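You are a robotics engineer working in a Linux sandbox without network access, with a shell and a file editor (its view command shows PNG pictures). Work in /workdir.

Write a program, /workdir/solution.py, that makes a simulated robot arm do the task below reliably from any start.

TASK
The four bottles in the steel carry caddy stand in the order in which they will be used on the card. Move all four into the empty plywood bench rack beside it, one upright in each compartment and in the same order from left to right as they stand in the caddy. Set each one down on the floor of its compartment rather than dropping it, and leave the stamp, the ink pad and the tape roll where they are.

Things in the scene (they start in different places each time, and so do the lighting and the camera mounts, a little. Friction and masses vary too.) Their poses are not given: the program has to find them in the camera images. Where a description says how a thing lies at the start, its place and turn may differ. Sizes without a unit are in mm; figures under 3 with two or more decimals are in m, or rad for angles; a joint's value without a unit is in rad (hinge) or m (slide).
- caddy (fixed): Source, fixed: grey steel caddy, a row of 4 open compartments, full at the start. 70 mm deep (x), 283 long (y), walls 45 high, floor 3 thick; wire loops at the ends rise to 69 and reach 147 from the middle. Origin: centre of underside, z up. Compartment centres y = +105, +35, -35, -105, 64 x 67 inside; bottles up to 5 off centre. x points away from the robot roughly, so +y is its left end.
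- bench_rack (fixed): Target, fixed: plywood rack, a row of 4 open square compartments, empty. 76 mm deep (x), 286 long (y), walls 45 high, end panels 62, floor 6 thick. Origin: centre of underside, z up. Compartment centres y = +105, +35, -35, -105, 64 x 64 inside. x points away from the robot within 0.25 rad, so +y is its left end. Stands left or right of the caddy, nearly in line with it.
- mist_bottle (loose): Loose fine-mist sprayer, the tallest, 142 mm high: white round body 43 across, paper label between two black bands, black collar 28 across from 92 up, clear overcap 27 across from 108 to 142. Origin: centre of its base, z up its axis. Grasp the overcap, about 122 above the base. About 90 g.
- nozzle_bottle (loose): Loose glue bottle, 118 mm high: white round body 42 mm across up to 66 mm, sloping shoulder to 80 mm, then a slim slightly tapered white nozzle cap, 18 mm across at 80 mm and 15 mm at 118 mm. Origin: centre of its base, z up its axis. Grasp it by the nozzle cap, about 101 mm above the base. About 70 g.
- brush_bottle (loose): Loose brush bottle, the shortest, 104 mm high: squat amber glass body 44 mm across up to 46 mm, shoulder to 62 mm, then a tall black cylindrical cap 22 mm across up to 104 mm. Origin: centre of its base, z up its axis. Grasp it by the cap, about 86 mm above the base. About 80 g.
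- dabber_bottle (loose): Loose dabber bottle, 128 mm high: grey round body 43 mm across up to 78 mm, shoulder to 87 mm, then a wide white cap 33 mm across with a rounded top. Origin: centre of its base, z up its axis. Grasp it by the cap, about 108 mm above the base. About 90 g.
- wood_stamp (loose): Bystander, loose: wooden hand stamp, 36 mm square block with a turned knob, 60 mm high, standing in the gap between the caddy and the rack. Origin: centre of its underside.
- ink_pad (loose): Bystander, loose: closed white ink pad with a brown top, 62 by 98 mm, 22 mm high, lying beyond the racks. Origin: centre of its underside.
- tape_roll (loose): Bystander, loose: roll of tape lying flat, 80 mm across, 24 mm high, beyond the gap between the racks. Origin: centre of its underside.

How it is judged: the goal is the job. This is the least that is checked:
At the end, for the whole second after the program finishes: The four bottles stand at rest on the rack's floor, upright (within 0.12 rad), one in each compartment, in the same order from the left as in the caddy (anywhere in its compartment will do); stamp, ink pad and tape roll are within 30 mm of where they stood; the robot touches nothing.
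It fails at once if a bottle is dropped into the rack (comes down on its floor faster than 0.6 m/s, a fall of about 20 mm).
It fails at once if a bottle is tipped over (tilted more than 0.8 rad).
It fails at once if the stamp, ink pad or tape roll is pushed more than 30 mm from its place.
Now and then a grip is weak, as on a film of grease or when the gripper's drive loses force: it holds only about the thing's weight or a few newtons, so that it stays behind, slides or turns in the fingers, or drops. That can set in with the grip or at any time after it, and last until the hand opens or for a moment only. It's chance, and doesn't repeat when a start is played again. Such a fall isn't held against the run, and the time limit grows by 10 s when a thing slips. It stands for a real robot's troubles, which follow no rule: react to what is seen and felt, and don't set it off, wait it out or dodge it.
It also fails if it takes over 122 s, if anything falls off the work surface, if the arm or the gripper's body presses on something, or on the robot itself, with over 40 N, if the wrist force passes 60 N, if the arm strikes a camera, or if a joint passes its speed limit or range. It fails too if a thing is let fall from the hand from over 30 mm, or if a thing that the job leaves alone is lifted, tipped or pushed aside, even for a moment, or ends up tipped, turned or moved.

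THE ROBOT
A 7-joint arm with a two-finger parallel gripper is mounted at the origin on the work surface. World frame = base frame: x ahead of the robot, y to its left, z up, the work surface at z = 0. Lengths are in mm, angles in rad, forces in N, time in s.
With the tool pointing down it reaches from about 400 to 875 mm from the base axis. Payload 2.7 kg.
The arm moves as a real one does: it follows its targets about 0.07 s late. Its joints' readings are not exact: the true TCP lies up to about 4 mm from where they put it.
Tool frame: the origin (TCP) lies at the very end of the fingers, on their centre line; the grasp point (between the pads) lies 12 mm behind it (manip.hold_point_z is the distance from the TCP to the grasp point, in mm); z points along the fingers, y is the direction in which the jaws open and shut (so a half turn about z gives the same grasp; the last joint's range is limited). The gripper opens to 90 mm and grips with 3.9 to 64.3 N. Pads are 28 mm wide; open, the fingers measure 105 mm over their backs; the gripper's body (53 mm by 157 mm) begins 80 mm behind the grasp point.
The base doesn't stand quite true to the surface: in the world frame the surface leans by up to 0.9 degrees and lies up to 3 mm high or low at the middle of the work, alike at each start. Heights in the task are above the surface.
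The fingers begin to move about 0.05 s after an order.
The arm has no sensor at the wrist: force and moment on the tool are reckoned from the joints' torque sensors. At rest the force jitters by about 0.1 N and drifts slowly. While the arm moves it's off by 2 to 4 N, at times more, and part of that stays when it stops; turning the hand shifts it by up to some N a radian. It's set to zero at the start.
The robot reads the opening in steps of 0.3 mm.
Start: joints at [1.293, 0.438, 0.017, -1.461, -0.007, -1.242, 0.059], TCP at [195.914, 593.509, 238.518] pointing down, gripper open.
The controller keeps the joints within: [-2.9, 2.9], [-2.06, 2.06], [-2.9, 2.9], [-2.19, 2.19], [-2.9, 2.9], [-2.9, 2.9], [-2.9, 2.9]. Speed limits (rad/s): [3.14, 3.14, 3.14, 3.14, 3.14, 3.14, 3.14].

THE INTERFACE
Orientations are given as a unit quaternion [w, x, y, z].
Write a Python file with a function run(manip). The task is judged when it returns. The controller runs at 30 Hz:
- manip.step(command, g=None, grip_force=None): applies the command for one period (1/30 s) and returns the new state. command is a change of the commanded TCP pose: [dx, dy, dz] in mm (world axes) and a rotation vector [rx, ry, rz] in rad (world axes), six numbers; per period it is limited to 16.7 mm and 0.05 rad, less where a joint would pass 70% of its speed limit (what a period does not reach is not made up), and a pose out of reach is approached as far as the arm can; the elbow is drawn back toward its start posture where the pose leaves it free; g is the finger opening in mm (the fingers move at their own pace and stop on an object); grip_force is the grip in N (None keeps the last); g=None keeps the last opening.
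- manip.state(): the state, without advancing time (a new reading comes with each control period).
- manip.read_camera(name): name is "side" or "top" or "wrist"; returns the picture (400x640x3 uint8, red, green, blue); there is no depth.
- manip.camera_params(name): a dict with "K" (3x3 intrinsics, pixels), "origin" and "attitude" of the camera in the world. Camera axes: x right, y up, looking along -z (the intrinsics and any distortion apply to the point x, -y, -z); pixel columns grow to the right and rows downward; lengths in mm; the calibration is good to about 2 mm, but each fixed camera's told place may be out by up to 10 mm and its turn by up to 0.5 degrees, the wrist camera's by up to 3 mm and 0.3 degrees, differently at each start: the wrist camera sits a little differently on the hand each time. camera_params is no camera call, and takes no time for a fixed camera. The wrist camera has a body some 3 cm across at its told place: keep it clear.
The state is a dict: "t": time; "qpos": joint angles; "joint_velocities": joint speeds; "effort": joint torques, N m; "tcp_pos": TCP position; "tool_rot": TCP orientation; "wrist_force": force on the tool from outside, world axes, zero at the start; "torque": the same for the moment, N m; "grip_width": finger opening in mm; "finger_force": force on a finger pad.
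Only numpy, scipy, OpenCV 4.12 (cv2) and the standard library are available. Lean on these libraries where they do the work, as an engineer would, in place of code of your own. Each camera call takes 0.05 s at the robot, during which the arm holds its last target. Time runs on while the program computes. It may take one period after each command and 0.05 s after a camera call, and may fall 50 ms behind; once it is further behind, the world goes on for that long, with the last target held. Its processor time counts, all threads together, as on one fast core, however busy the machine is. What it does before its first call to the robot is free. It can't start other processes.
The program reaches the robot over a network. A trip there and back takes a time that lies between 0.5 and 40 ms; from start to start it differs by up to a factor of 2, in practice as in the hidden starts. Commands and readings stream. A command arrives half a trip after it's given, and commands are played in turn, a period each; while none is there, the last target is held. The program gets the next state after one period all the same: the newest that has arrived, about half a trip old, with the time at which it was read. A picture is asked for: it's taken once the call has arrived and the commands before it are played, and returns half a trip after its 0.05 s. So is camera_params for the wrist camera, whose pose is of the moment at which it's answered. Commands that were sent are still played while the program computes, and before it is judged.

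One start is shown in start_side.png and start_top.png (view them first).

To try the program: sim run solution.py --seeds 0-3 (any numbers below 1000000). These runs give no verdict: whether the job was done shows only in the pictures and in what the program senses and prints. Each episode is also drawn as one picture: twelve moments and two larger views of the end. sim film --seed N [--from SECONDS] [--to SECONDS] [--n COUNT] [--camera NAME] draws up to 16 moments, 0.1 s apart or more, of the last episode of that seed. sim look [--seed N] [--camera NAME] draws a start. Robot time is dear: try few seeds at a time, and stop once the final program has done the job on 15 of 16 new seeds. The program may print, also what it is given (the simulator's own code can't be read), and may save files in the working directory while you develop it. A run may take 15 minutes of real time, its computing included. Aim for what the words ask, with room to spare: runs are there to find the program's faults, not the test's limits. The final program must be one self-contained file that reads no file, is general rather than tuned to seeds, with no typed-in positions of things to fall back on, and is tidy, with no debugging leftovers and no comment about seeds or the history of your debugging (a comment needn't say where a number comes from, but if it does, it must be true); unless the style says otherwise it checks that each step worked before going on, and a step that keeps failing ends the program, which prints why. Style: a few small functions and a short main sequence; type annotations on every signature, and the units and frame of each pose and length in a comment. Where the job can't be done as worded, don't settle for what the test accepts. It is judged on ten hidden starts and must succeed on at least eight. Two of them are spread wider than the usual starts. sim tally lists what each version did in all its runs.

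View /workdir/start_side.png

View /workdir/start_top.png

```bash
cd /workdir; ls -la; sim --help; sim run --help; sim look --help; sim film --help; nproc; python3 -V
```

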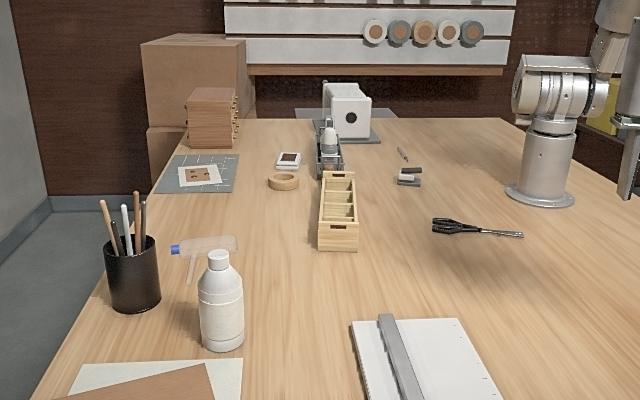

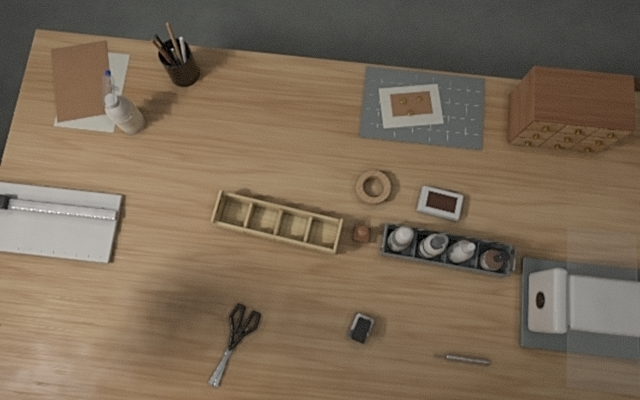

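```text
total 708
drwxr-xr-x  3 agent agent   4096 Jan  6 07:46 .
drwxr-xr-x 23 root  root    4096 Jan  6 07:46 ..
drwxr-xr-x  2 agent agent   4096 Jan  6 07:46 pics
-rw-r--r--  1 agent agent 360847 Jan  1  1970 start_side.png
-rw-r--r--  1 agent agent 344329 Jan  1  1970 start_top.png
usage: sim [-h] {run,look,film,tally} ...

positional arguments:
  {run,look,film,tally}

options:
  -h, --help            show this help message and exit
usage: sim run [-h] [--seeds SEEDS] [--film] program

positional arguments:
  program

options:
  -h, --help     show this help message and exit
  --seeds SEEDS
  --film
usage: sim look [-h] [--seed SEED] [--camera CAMERA]

options:
  -h, --help       show this help message and exit
  --seed SEED
  --camera CAMERA
usage: sim film [-h] [--seed SEED] [--from START] [--to STOP] [--n N]
                [--camera CAMERA]

options:
  -h, --help       show this help message and exit
  --seed SEED
  --from START
  --to STOP
  --n N
  --camera CAMERA
4
Python 3.13.15
```

```bash
cd /workdir; for s in 1 2 3 4 5 6; do sim look --seed $s --camera top; done; sim look --seed 1 --camera wrist; ls pics
cat > probe.py <<'E'
import numpy as np, cv2, pickle
def run(manip):
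    print(manip.state(), manip.hold_point_z, [a for a in dir(manip) if not a.startswith('_')])
    for n in ('top','side','wrist'):
        print(n, manip.camera_params(n))
        cv2.imwrite(f'p_{n}.png', manip.read_camera(n)[...,::-1])
E
sim run probe.py --seeds 0
```

```text
picture: /workdir/pics/look_1.png
picture: /workdir/pics/look_2.png
picture: /workdir/pics/look_3.png
picture: /workdir/pics/look_4.png
picture: /workdir/pics/look_5.png
picture: /workdir/pics/look_6.png
picture: /workdir/pics/look_7.png
look_1.png
look_2.png
look_3.png
look_4.png
look_5.png
look_6.png
look_7.png
seed 0: ran (1.51 s)
  peaks (forces smoothed over 0.04 s; joint_speed as a share of its limit): {'wrist_N': 0.03, 'joint_speed': 0.0}
  printed:
    {'t': 0.0, 'qpos': array([ 1.29309538,  0.43929268,  0.01656505, -1.46224658, -0.00727625,
           -1.24180544,  0.05850576]), 'joint_velocities': array([-0.00198061, -0.00083639, -0.00165484,  0.00045291,  0.00113974,
            0.00168424,  0.00025   ]), 'effort': array([ 1.54854143e-02, -2.86883566e+01, -1.03103423e+00,  1.53304651e+01,
           -5.32331847e-01, -7.41283532e-03,  2.05246053e-02]), 'tcp_pos': array([195.73310571, 593.12686071, 237.6055876 ]), 'tool_rot': array([ 4.71425498e-04,  8.10393496e-01,  5.85885365e-01, -7.06413080e-04]), 'wrist_force': array([0., 0., 0.]), 'torque': array([-0.00224233, -0.00145042, -0.00337282]), 'finger_force': 0.0, 'grip_width': 89.471} 11.5 ['IKError', 'camera_params', 'hold_point_z', 'read_camera', 'state', 'step']
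    top {'K': array([[505.00396558,   0.        , 315.53759944],
           [  0.        , 505.00396558, 202.67622721],
           [  0.        ,   0.        ,   1.        ]]), 'origin': array([ 323.571749  ,   17.46931196, 1156.6633348 ]), 'attitude': array([-0.69291305, -0.07445447,  0.0716545 ,  0.71357807])}
    side {'K': array([[502.45304087,   0.        , 310.58193498],
           [  0.        , 502.45304087, 192.41539708],
           [  0.        ,   0.        ,   1.        ]]), 'origin': array([ 636.11082863, 1093.81156078,  430.11150741]), 'attitude': array([0.02023466, 0.02641851, 0.5705258 , 0.82060523])}
    wrist {'K': array([[399.26374089,   0.        , 321.74482353],
           [  0.        , 399.26374089, 210.8161668 ],
           [  0.        ,   0.        ,   1.        ]]), 'origin': array([218.8868777 , 669.3744549 , 418.03842539]), 'attitude': array([ 0.97850081, -0.13173998,  0.02093609, -0.15729723])}
1 run
```

```bash
cd /workdir; python3 -c "
import cv2,numpy as np
I=[cv2.imread(f'pics/look_{i}.png') for i in range(1,7)]
print(I[0].shape)
cv2.imwrite('m.png',np.vstack([np.hstack(I[i:i+2]) for i in (0,2,4)]))"; ls pics
```

View /workdir/m.png

View /workdir/p_wrist.png

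```text
(400, 640, 3)
look_1.png
look_2.png
look_3.png
look_4.png
look_5.png
look_6.png
look_7.png
```

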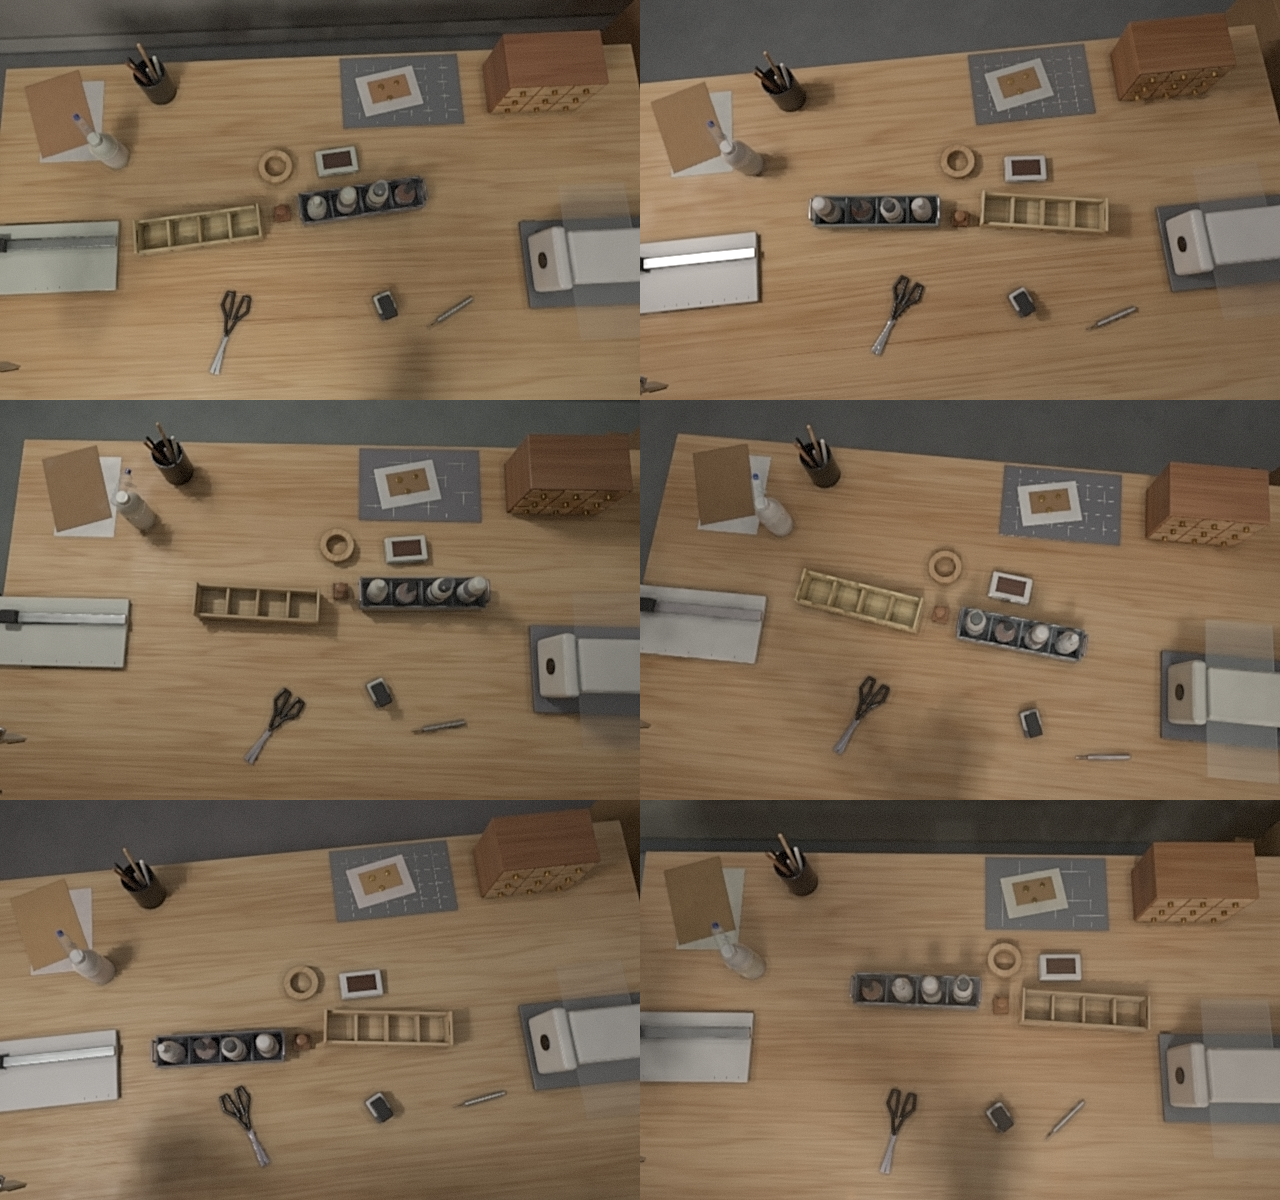

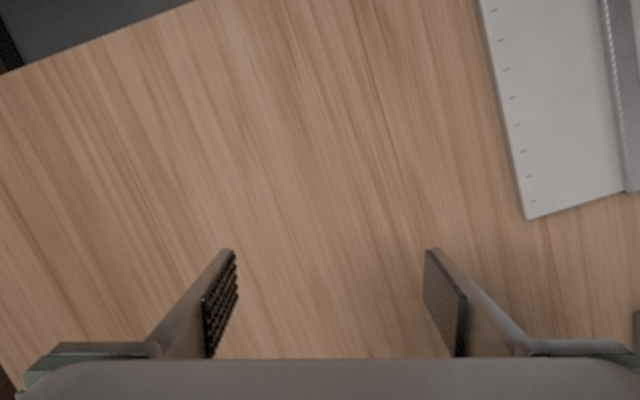

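```bash
cd /workdir; cat > coarse.py <<'E'
import numpy as np, cv2
from scipy.spatial.transform import Rotation as Rot
def rot(q): return Rot.from_quat([q[1],q[2],q[3],q[0]]).as_matrix()
class View:
    def __init__(s,img,p):
        s.img=img; s.K=p['K']; s.o=np.array(p['origin']); s.R=rot(p['attitude'])@np.diag([1,-1,-1])
    def project(s,P):
        c=(P-s.o)@s.R@s.K.T
        return c[...,:2]/c[...,2:]
def place(pose,P):
    c,s=np.cos(pose[3]),np.sin(pose[3])
    return P@np.array([[c,s,0],[-s,c,0],[0,0,1]])+pose[:3]
def sample(img,uv):
    uv=uv.astype(np.float32)
    return cv2.remap(img,uv[...,0],uv[...,1],cv2.INTER_LINEAR,borderMode=cv2.BORDER_REPLICATE)
def search(v):
    res=2.0
    gx,gy=np.meshgrid(np.arange(-300,300,res),np.arange(-640,640,res),indexing='ij')
    G=np.dstack([gx,gy,np.full_like(gx,45)])
    f=cv2.GaussianBlur(v.img.astype(np.float32),(0,0),0.7)+4
    warm=(f[...,0]-f[...,2])/(f[...,0]+f[...,2])
    grey=np.clip((0.7*np.median(warm)-warm)/(0.3*np.median(warm)),0,1)
    lg=np.log(f[...,1])
    feat=np.dstack([grey,lg]).astype(np.float32)
    C=[];R=[];W=[]
    box=lambda a,x,y: cv2.blur(a,(int(y/res)|1,int(x/res)|1))
    sh=lambda a,x,y: np.roll(a,(-round(x/res),-round(y/res)),(0,1))
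    for yaw in np.arange(-.45,.451,.025):
        P=place(np.array([620,0,0,yaw]),G); W.append((yaw,P))
        g,l=cv2.split(sample(feat,v.project(P)))
        side=box(g,16,283); end=box(g,70,16)
        C.append(box(g,70,283)-.5*(sh(side,-55,0)+sh(side,55,0))-.15*(sh(end,0,-165)+sh(end,0,165)))
        a=box(l,2,56); b=box(l,52,2)
        ra=np.clip(2*a-sh(a,6,0)-sh(a,-6,0),-.3,.3); rb=np.clip(2*b-sh(b,0,6)-sh(b,0,-6),-.3,.3)
        R.append((sum(sh(ra,x,y) for x in(-35,35) for y in(-105,-35,35,105))+sum(2*sh(rb,0,y) for y in(-140,-70,0,70,140)))/18-box(g,70,283))
    C=np.array(C);R=np.array(R)
    k,i,j=np.unravel_index(C.argmax(),C.shape); cad=np.array([*W[k][1][i,j,:2],0,W[k][0]])
    for n,(yaw,P) in enumerate(W):
        d=P[...,:2]-cad[:2]; u=d@[np.cos(cad[3]),np.sin(cad[3])]; w=d@[-np.sin(cad[3]),np.cos(cad[3])]
        R[n][(abs(u)>130)|(abs(w)<290)|(abs(w)>520)]=-9
    k,i,j=np.unravel_index(R.argmax(),R.shape); rack=np.array([*W[k][1][i,j,:2],0,W[k][0]])
    R2=R.copy(); R2[:,max(i-15,0):i+15,max(j-15,0):j+15]=-9
    return cad,rack,C.max(),R.max(),R2.max()
if __name__=='__main__':
    import time
    p=dict(K=np.array([[505,0,315.5],[0,505,202.7],[0,0,1]]),origin=[323.57,17.47,1156.66],attitude=[-0.69291305, -0.07445447,  0.0716545 ,  0.71357807])
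    out=[]
    for f in ['p_top.png','start_top.png']+[f'pics/look_{i}.png' for i in range(1,7)]:
        im=cv2.imread(f); v=View(im[...,::-1].copy(),p); t=time.process_time(); r=search(v); print(np.round(r[0],2),np.round(r[1],2),np.round(r[2:],2),time.process_time()-t)
        for q in r[:2]:
            cv2.polylines(im,[v.project(place(q,np.array([[35,140,45],[35,-140,45],[-35,-140,45],[-35,140,45.]]))).round().astype(np.int32)],True,(0,255,0))
        out.append(im[120:320])
    cv2.imwrite('m.png',np.vstack([np.hstack(out[i:i+2]) for i in (0,2,4,6)]))
E
python3 coarse.py
```

View /workdir/m.png

```text
[ 5.0552e+02  1.9580e+02  0.0000e+00 -1.2000e-01] [ 4.3933e+02 -1.8899e+02  0.0000e+00 -7.0000e-02] [0.99 0.25 0.25] 0.973122395
[ 4.4398e+02 -2.6430e+02  0.0000e+00 -2.0000e-01] [ 5.1690e+02  1.0598e+02  0.0000e+00 -2.7000e-01] [0.91 0.3  0.23] 0.7004192920000001
[ 5.6027e+02 -8.6120e+01  0.0000e+00  1.3000e-01] [5.0528e+02 2.8196e+02 0.0000e+00 1.0000e-01] [0.94 0.22 0.19] 0.7290191579999998
[ 5.4492e+02  1.9794e+02  0.0000e+00 -2.0000e-02] [ 5.3198e+02 -1.7609e+02  0.0000e+00 -1.0000e-01] [0.91 0.26 0.23] 0.734489365
[ 5.7446e+02 -2.2093e+02  0.0000e+00 -2.0000e-02] [ 5.6294e+02  1.5246e+02  0.0000e+00 -1.0000e-01] [0.94 0.29 0.24] 0.7904087629999994
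[ 4.8081e+02 -1.2407e+02  0.0000e+00 -2.2000e-01] [ 5.6933e+02  2.3549e+02  0.0000e+00 -3.0000e-01] [0.99 0.21 0.19] 0.7328978899999994
[4.6010e+02 2.3408e+02 0.0000e+00 3.0000e-02] [ 4.9695e+02 -1.3802e+02  0.0000e+00 -5.0000e-02] [0.96 0.29 0.24] 0.7158019060000003
[ 5.8791e+02  1.0670e+02  0.0000e+00 -7.0000e-02] [ 5.3255e+02 -2.7062e+02  0.0000e+00 -1.0000e-01] [0.83 0.22 0.22] 0.744561182
```

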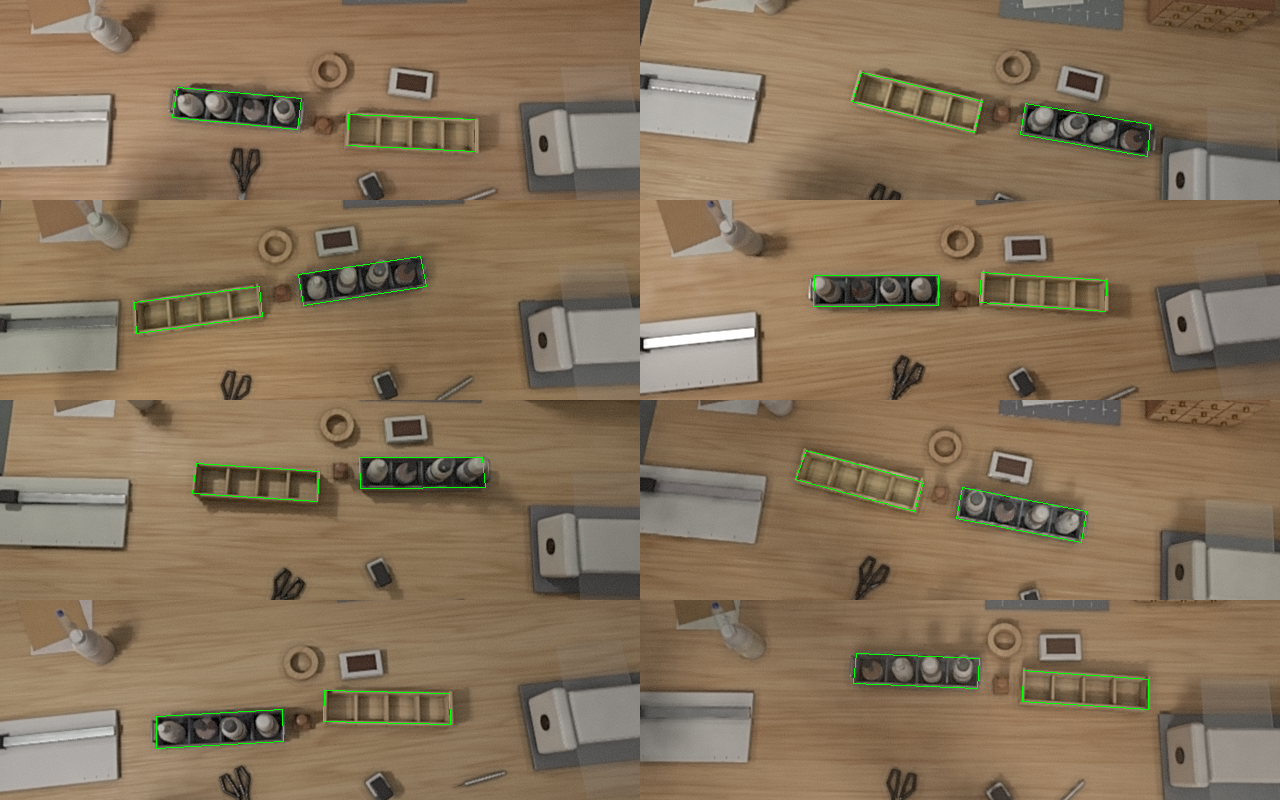

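```bash
cd /workdir; mkdir -p d; cat > probe.py <<'E'
import numpy as np, cv2, pickle, time
exec(open('/workdir/coarse.py').read().split("if __name__")[0])
def down(yaw,tilt=0): return Rot.from_euler('z',yaw)*Rot.from_euler('y',-tilt)*Rot.from_euler('x',np.pi)
def run(m):
    s=m.state(); cur=[s['tcp_pos'].copy(),Rot.from_matrix(rot(s['tool_rot']))]; D=[]
    def move(p,R,v=300,g=None):
        d=np.array(p)-cur[0]; r=(R*cur[1].inv()).as_rotvec()
        n=int(30*max(1.5*np.linalg.norm(d)/v,1.5*np.linalg.norm(r)/1.0,.4)); u=np.linspace(0,1,n+1); u=np.diff(u*u*(3-2*u))
        for a in u: m.step(np.r_[d*a,r*a],g)
        for _ in range(8): s=m.step(np.zeros(6))
        cur[:]=[np.array(p),R]; print(np.round(p),np.round(s['tcp_pos']-p,1),np.round((Rot.from_matrix(rot(s['tool_rot']))*R.inv()).as_rotvec(),3),np.round(s['qpos'],2),np.round(s['wrist_force'],1),round(s['t'],1))
    def shot(n): D.append((n,m.read_camera(n),m.camera_params(n),m.state()))
    shot('top'); shot('side'); cad,rack,*_=search(View(D[0][1],D[0][2]))
    for q,L in ((cad,[(-50,0,230,0),(-50,90,200,0),(-50,-90,200,0),(-120,0,200,.45),(0,35,180,0),(30,0,240,0)]),(rack,[(-50,0,200,0),(0,70,160,0),(0,-70,160,0)])):
        for x,y,z,t in L:
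            move(place(q,np.array([x,y,z])),down(q[3],t)); shot('wrist')
    pickle.dump((cad,rack,D),open(f'/workdir/d/a_{int(cad[0])}_{int(cad[1])}.pk','wb'))
E
sim run probe.py --seeds 0,3 || sim run probe.py --seeds 2-3; ls d
python3 -c "
import cv2,numpy as np,pickle,glob
for k,f in enumerate(sorted(glob.glob('d/a_*'))):
  D=pickle.load(open(f,'rb'))[2]; I=[d[1][...,::-1] for d in D[2:]]
  cv2.imwrite(f'm{k}.png',np.vstack([np.hstack(I[i:i+3]) for i in (0,3,6)]))"
```

View /workdir/m0.png

View /workdir/m1.png

```text
seed 0: ran (13.97 s, 0.82 s of it while the program computed)
  peaks (forces smoothed over 0.04 s; joint_speed as a share of its limit): {'wrist_N': 4.11, 'joint_speed': 0.7}
  printed:
    [456. 202. 230.] [0.8 0.6 0.2] [ 0.002 -0.001 -0.004] [ 0.76  0.28 -0.33 -1.74  0.1  -1.14  0.52] [ 2.  -3.8  0.2] 3.5
    [467. 291. 200.] [-0.6  1.4  0.4] [-0.001 -0.     0.001] [ 0.79  0.38 -0.22 -1.67  0.09 -1.1   0.67] [ 3.1 -4.2 -0.6] 4.3
    [445. 113. 200.] [ 0.8 -2.   1.2] [-0.001 -0.003 -0.004] [ 0.55  0.21 -0.27 -1.89  0.06 -1.04  0.39] [ 2.4 -2.7 -0.6] 5.6
    [386. 211. 200.] [ 6.  -8.   2.5] [0.012 0.049 0.004] [ 1.33  0.05 -0.55 -2.19 -0.44 -0.7   1.22] [ 3.2 -3.6  1.5] 6.6
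    [510. 231. 180.] [  4.8 -13.1  -3.6] [ 0.     0.053 -0.003] [ 0.66  0.46 -0.3  -1.62  0.17 -1.13  0.44] [ 3.8 -4.3 -1.7] 7.6
    [535. 192. 240.] [  6.6 -10.    1. ] [0.005 0.047 0.001] [ 0.55  0.41 -0.25 -1.52  0.12 -1.27  0.4 ] [ 2.3 -3.9 -0.8] 8.4
    [ 389. -185.  200.] [  4.6 -12.4   1.1] [ 0.001  0.048 -0.002] [-0.09  0.22 -0.33 -1.89  0.06 -1.09 -0.37] [ 2.9 -2.7  0.3] 10.7
    [ 445. -119.  160.] [  3.8 -10.9  -1.8] [0.001 0.055 0.001] [-0.02  0.3  -0.22 -1.89  0.06 -1.01 -0.2 ] [ 0.8 -3.8 -1.1] 11.5
    [ 434. -259.  160.] [  7.1 -12.    2.1] [ 0.001  0.042 -0.003] [-0.31  0.38 -0.21 -1.78  0.07 -1.04 -0.47] [ 2.9 -2.2 -0.1] 12.6
seed 3: ran (15.82 s, 0.75 s of it while the program computed)
  peaks (forces smoothed over 0.04 s; joint_speed as a share of its limit): {'wrist_N': 2.39, 'joint_speed': 0.44}
  printed:
    [ 515. -203.  230.] [ 1.3  0.5 -1.1] [0.    0.001 0.   ] [-0.05  0.39 -0.36 -1.6   0.15 -1.18 -0.46] [-0.5 -0.6 -1.3] 5.4
    [ 513. -113.  200.] [0.7 1.1 1.3] [-0.    -0.001  0.002] [ 0.06  0.34 -0.27 -1.73  0.1  -1.09 -0.27] [-0.4 -1.4 -0.9] 6.2
    [ 517. -293.  200.] [0.4 1.8 1.6] [ 0.002 -0.005  0.001] [-0.31  0.45 -0.21 -1.56  0.1  -1.14 -0.57] [-0.8 -2.3 -1.2] 7.4
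    [ 445. -204.  200.] [2.3 1.6 0.8] [-0.001  0.001  0.006] [-0.34  0.06 -0.19 -2.11  0.42 -0.63 -0.85] [-0.3 -2.5 -1.8] 8.4
    [ 564. -166.  180.] [-1.8 -2.3  0.1] [ 0.001 -0.002 -0.007] [-0.17  0.43 -0.09 -1.62  0.04 -1.08 -0.29] [-1.4 -2.3 -0.9] 9.5
    [ 595. -201.  240.] [1.6 1.8 3.3] [-0.001 -0.006  0.002] [-0.23  0.45 -0.05 -1.44  0.03 -1.25 -0.32] [-0.1 -0.6 -0.7] 10.2
    [485. 183. 200.] [-1.8  2.5  1. ] [-0.001 -0.001  0.006] [ 0.39  0.27  0.05 -1.8  -0.02 -1.07  0.49] [ 0.4 -1.7 -0.9] 12.6
    [538. 250. 160.] [-0.3 -1.  -1.4] [-0.002  0.002 -0.003] [ 0.45  0.44  0.06 -1.66 -0.03 -1.05  0.57] [-0.1 -2.6 -1.3] 13.4
    [531. 111. 160.] [1.  2.4 1.2] [-0.    -0.003  0.004] [ 0.28  0.36 -0.02 -1.77  0.01 -1.    0.31] [ 0.6 -0.  -1.1] 14.4
seed 0 drawn, picture: /workdir/pics/film_3_0.png
seed 3 drawn, picture: /workdir/pics/film_3_3.png
2 run
a_505_195.pk
a_565_-201.pk
```

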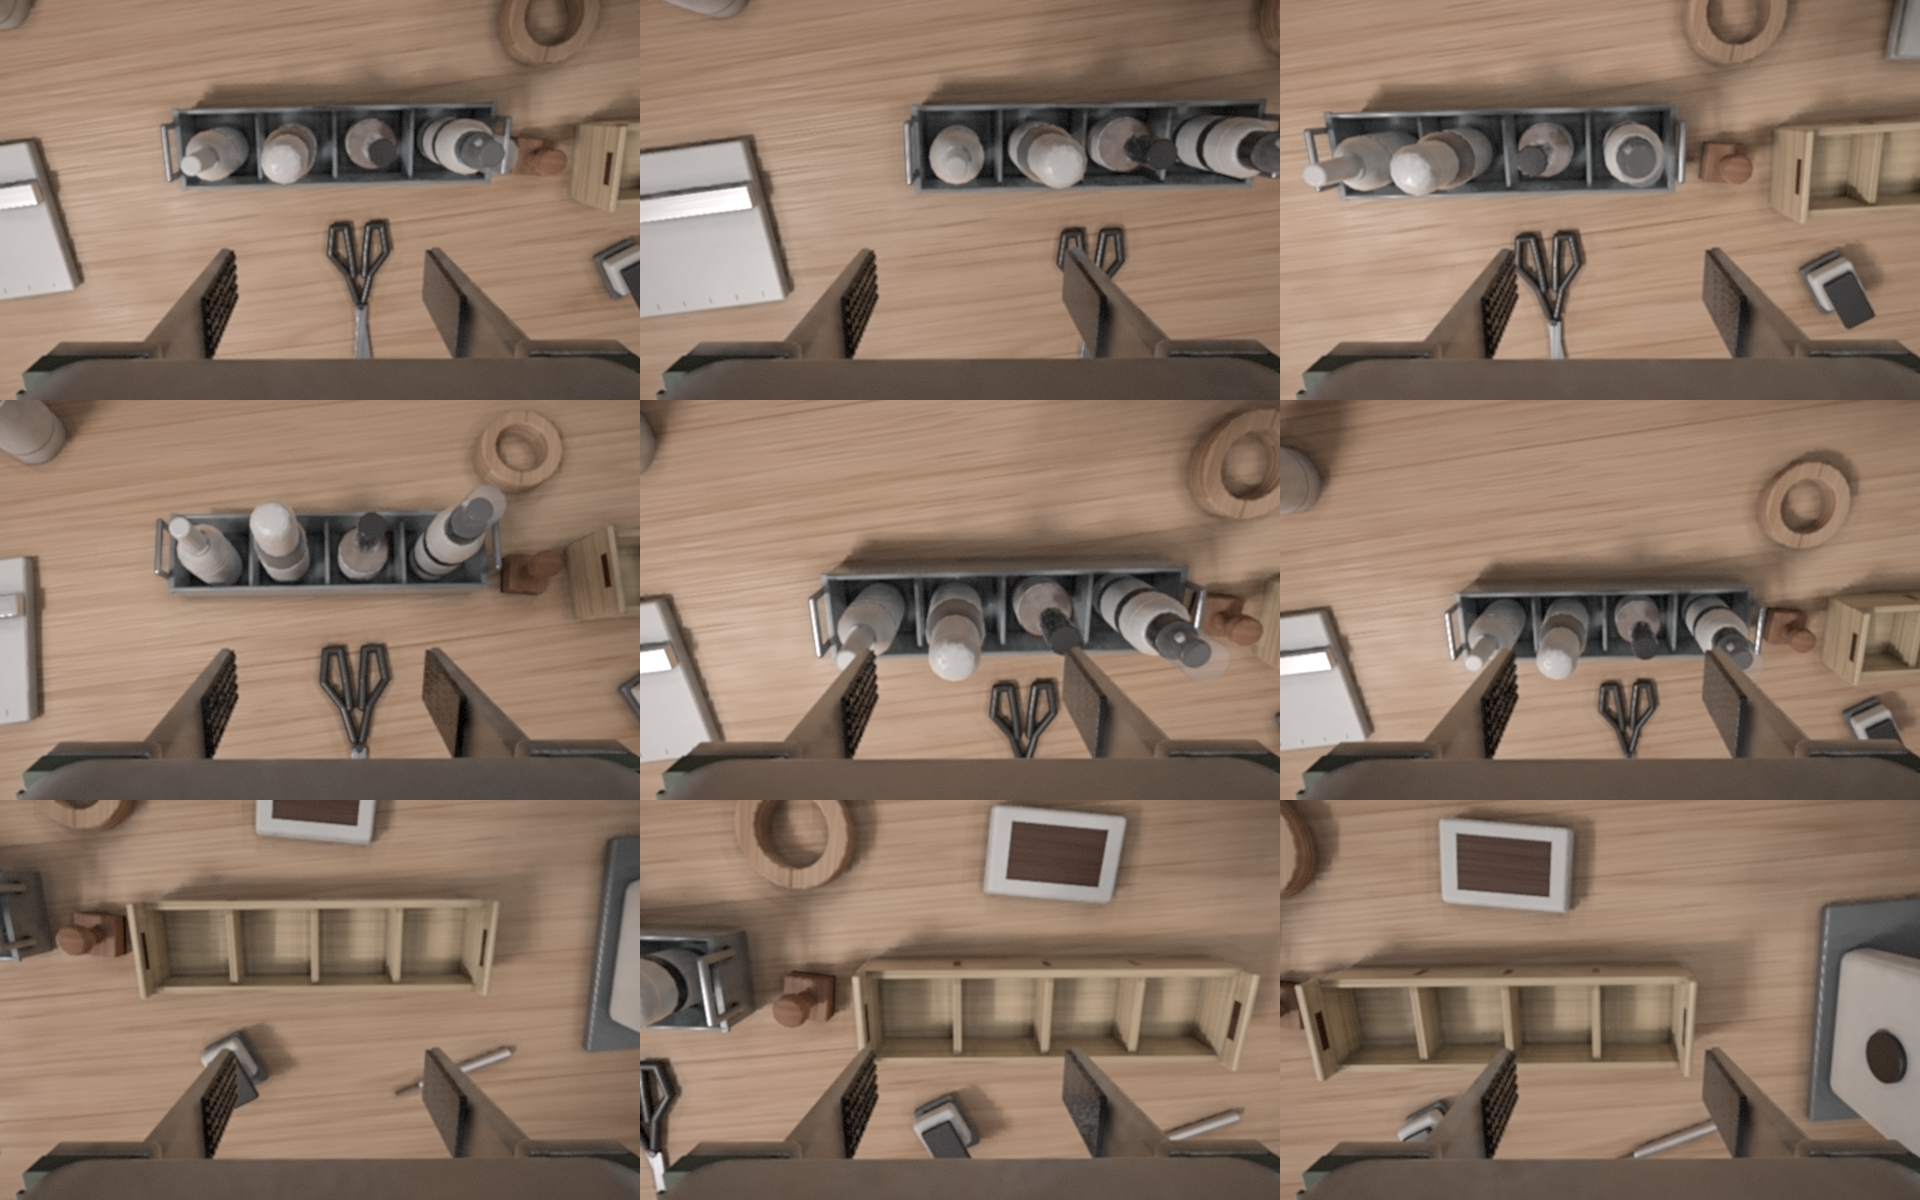

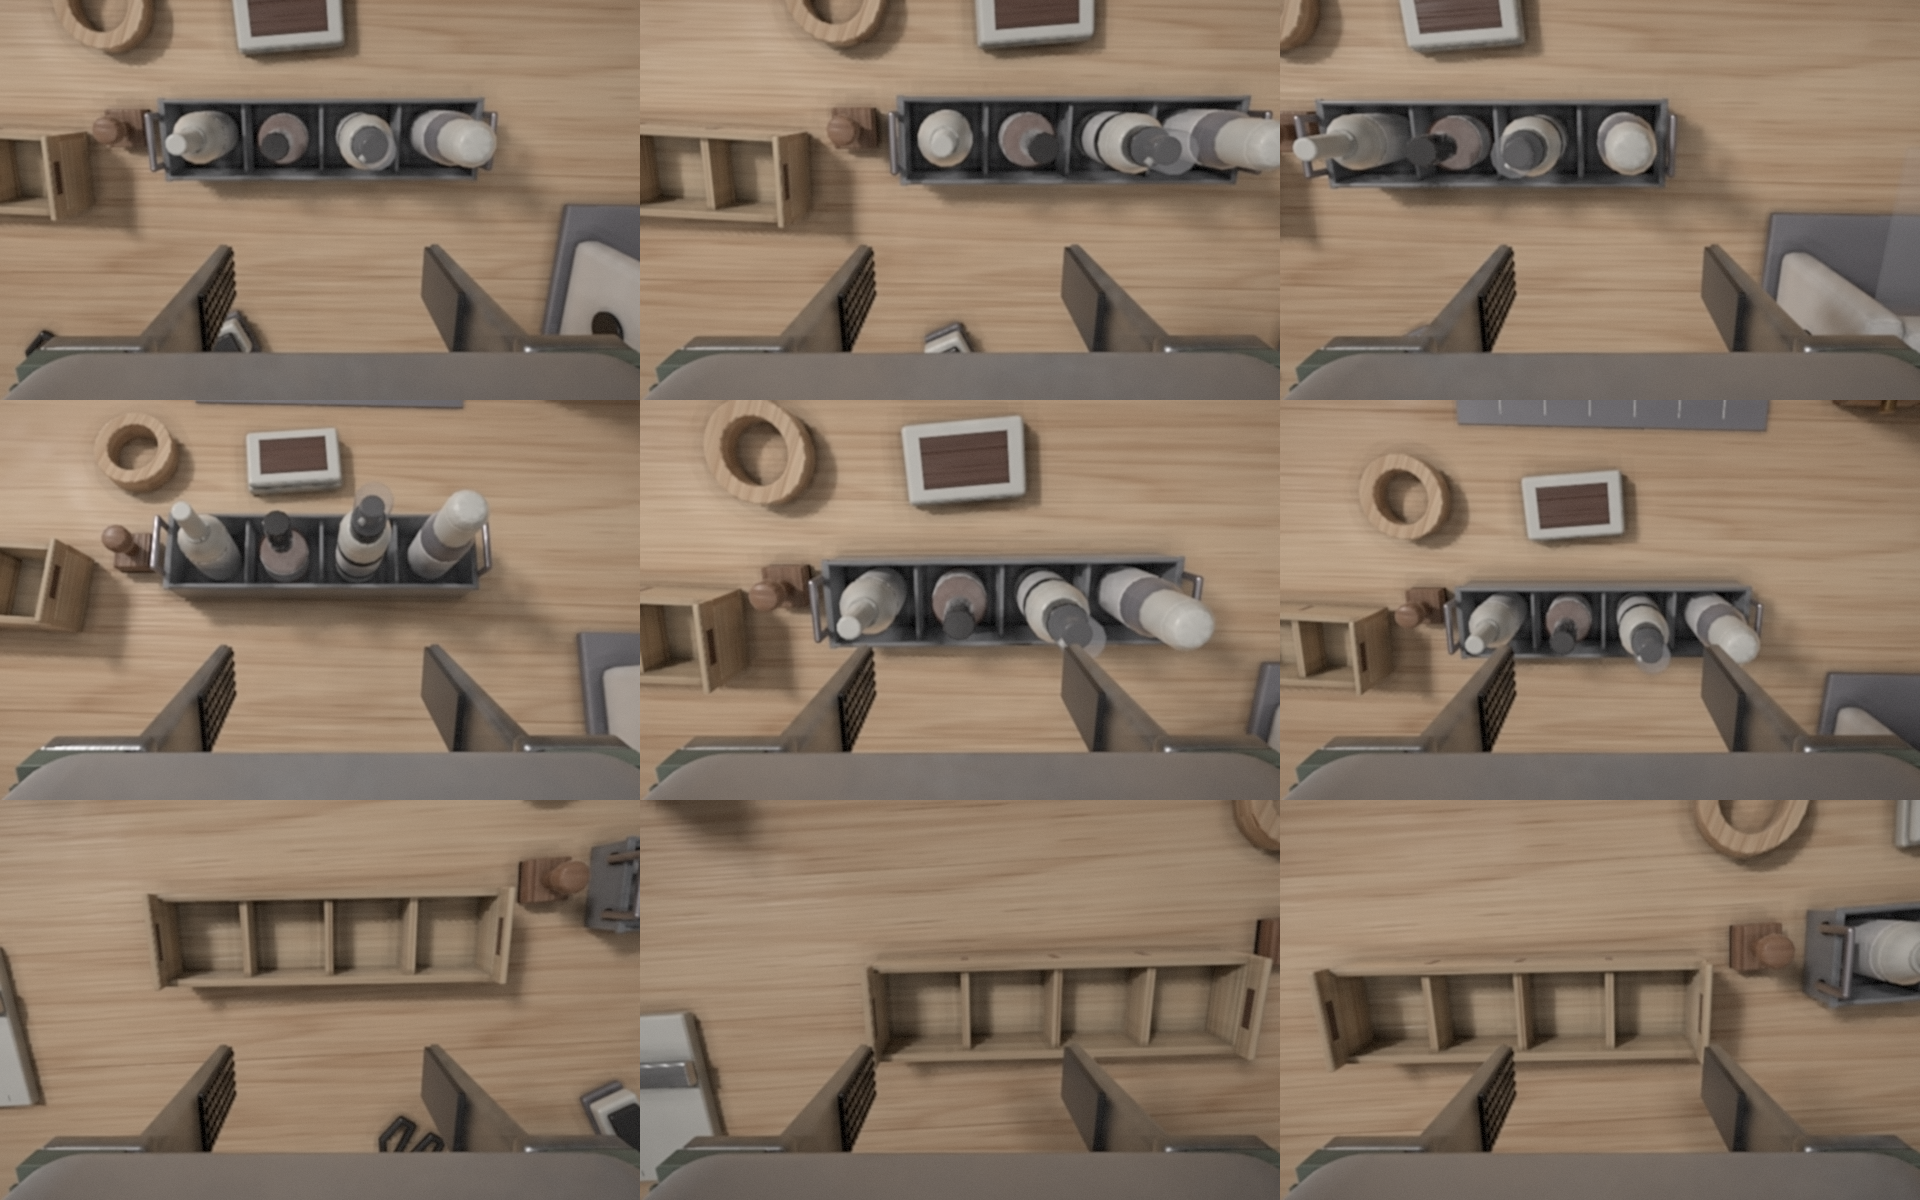

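```bash
cd /workdir; cat > t.py <<'E'
from coarse import *
import pickle,glob
np.set_printoptions(suppress=True,precision=2)
out=[]
for f in sorted(glob.glob('d/a_*')):
    cad,rack,D=pickle.load(open(f,'rb'))
    for n,im,p,s in D[2:]:
        R=rot(s['tool_rot']); v=View(im,p)
        print(R.T@(v.o-s['tcp_pos']),np.degrees(Rot.from_matrix(R.T@v.R).as_euler('ZYX')),v.project(s['tcp_pos']+np.array([[0,45,0],[0,-45,0]])@R.T).ravel(),p['K'].ravel()[[0,2,5]])
    out.append(cv2.resize(D[6][1][130:370,150:590,::-1],None,fx=3,fy=3,interpolation=cv2.INTER_CUBIC))
cv2.imwrite('m.png',np.vstack(out))
E
python3 t.py
```

View /workdir/m.png

View /workdir/pics/film_3_3.png

```text
[  79.36   -1.92 -180.57] [ 89.99   0.03 -15.23] [417.55 270.41 233.35 270.43] [399.26 321.74 210.82]
[  79.36   -1.93 -180.57] [ 89.99   0.03 -15.23] [417.56 270.41 233.36 270.42] [399.26 321.74 210.82]
[  79.35   -1.93 -180.57] [ 89.99   0.03 -15.23] [417.57 270.4  233.36 270.42] [399.26 321.74 210.82]
[  79.36   -1.93 -180.57] [ 89.99   0.03 -15.23] [417.56 270.41 233.35 270.42] [399.26 321.74 210.82]
[  79.35   -1.93 -180.57] [ 89.99   0.03 -15.23] [417.56 270.4  233.36 270.42] [399.26 321.74 210.82]
[  79.36   -1.92 -180.57] [ 89.99   0.03 -15.23] [417.56 270.41 233.35 270.42] [399.26 321.74 210.82]
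[  79.35   -1.93 -180.57] [ 89.99   0.03 -15.23] [417.56 270.4  233.36 270.42] [399.26 321.74 210.82]
[  79.35   -1.92 -180.57] [ 89.99   0.03 -15.23] [417.55 270.4  233.35 270.42] [399.26 321.74 210.82]
[  79.35   -1.93 -180.56] [ 89.99   0.03 -15.23] [417.56 270.4  233.36 270.42] [399.26 321.74 210.82]
[  79.36   -1.93 -180.57] [ 89.99   0.03 -15.23] [417.56 270.42 233.36 270.43] [399.26 321.74 210.82]
[  79.36   -1.93 -180.57] [ 89.99   0.03 -15.23] [417.56 270.41 233.35 270.42] [399.26 321.74 210.82]
[  79.36   -1.93 -180.57] [ 89.99   0.03 -15.23] [417.56 270.41 233.36 270.43] [399.26 321.74 210.82]
[  79.35   -1.93 -180.56] [ 89.99   0.03 -15.24] [417.57 270.4  233.36 270.42] [399.26 321.74 210.82]
[  79.36   -1.92 -180.56] [ 89.99   0.03 -15.23] [417.56 270.41 233.35 270.43] [399.26 321.74 210.82]
[  79.36   -1.93 -180.57] [ 89.99   0.03 -15.23] [417.56 270.4  233.36 270.42] [399.26 321.74 210.82]
[  79.36   -1.93 -180.57] [ 89.99   0.03 -15.23] [417.57 270.41 233.36 270.42] [399.26 321.74 210.82]
[  79.36   -1.93 -180.57] [ 89.99   0.03 -15.23] [417.56 270.41 233.36 270.43] [399.26 321.74 210.82]
[  79.36   -1.93 -180.56] [ 89.99   0.03 -15.23] [417.56 270.41 233.36 270.43] [399.26 321.74 210.82]
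```

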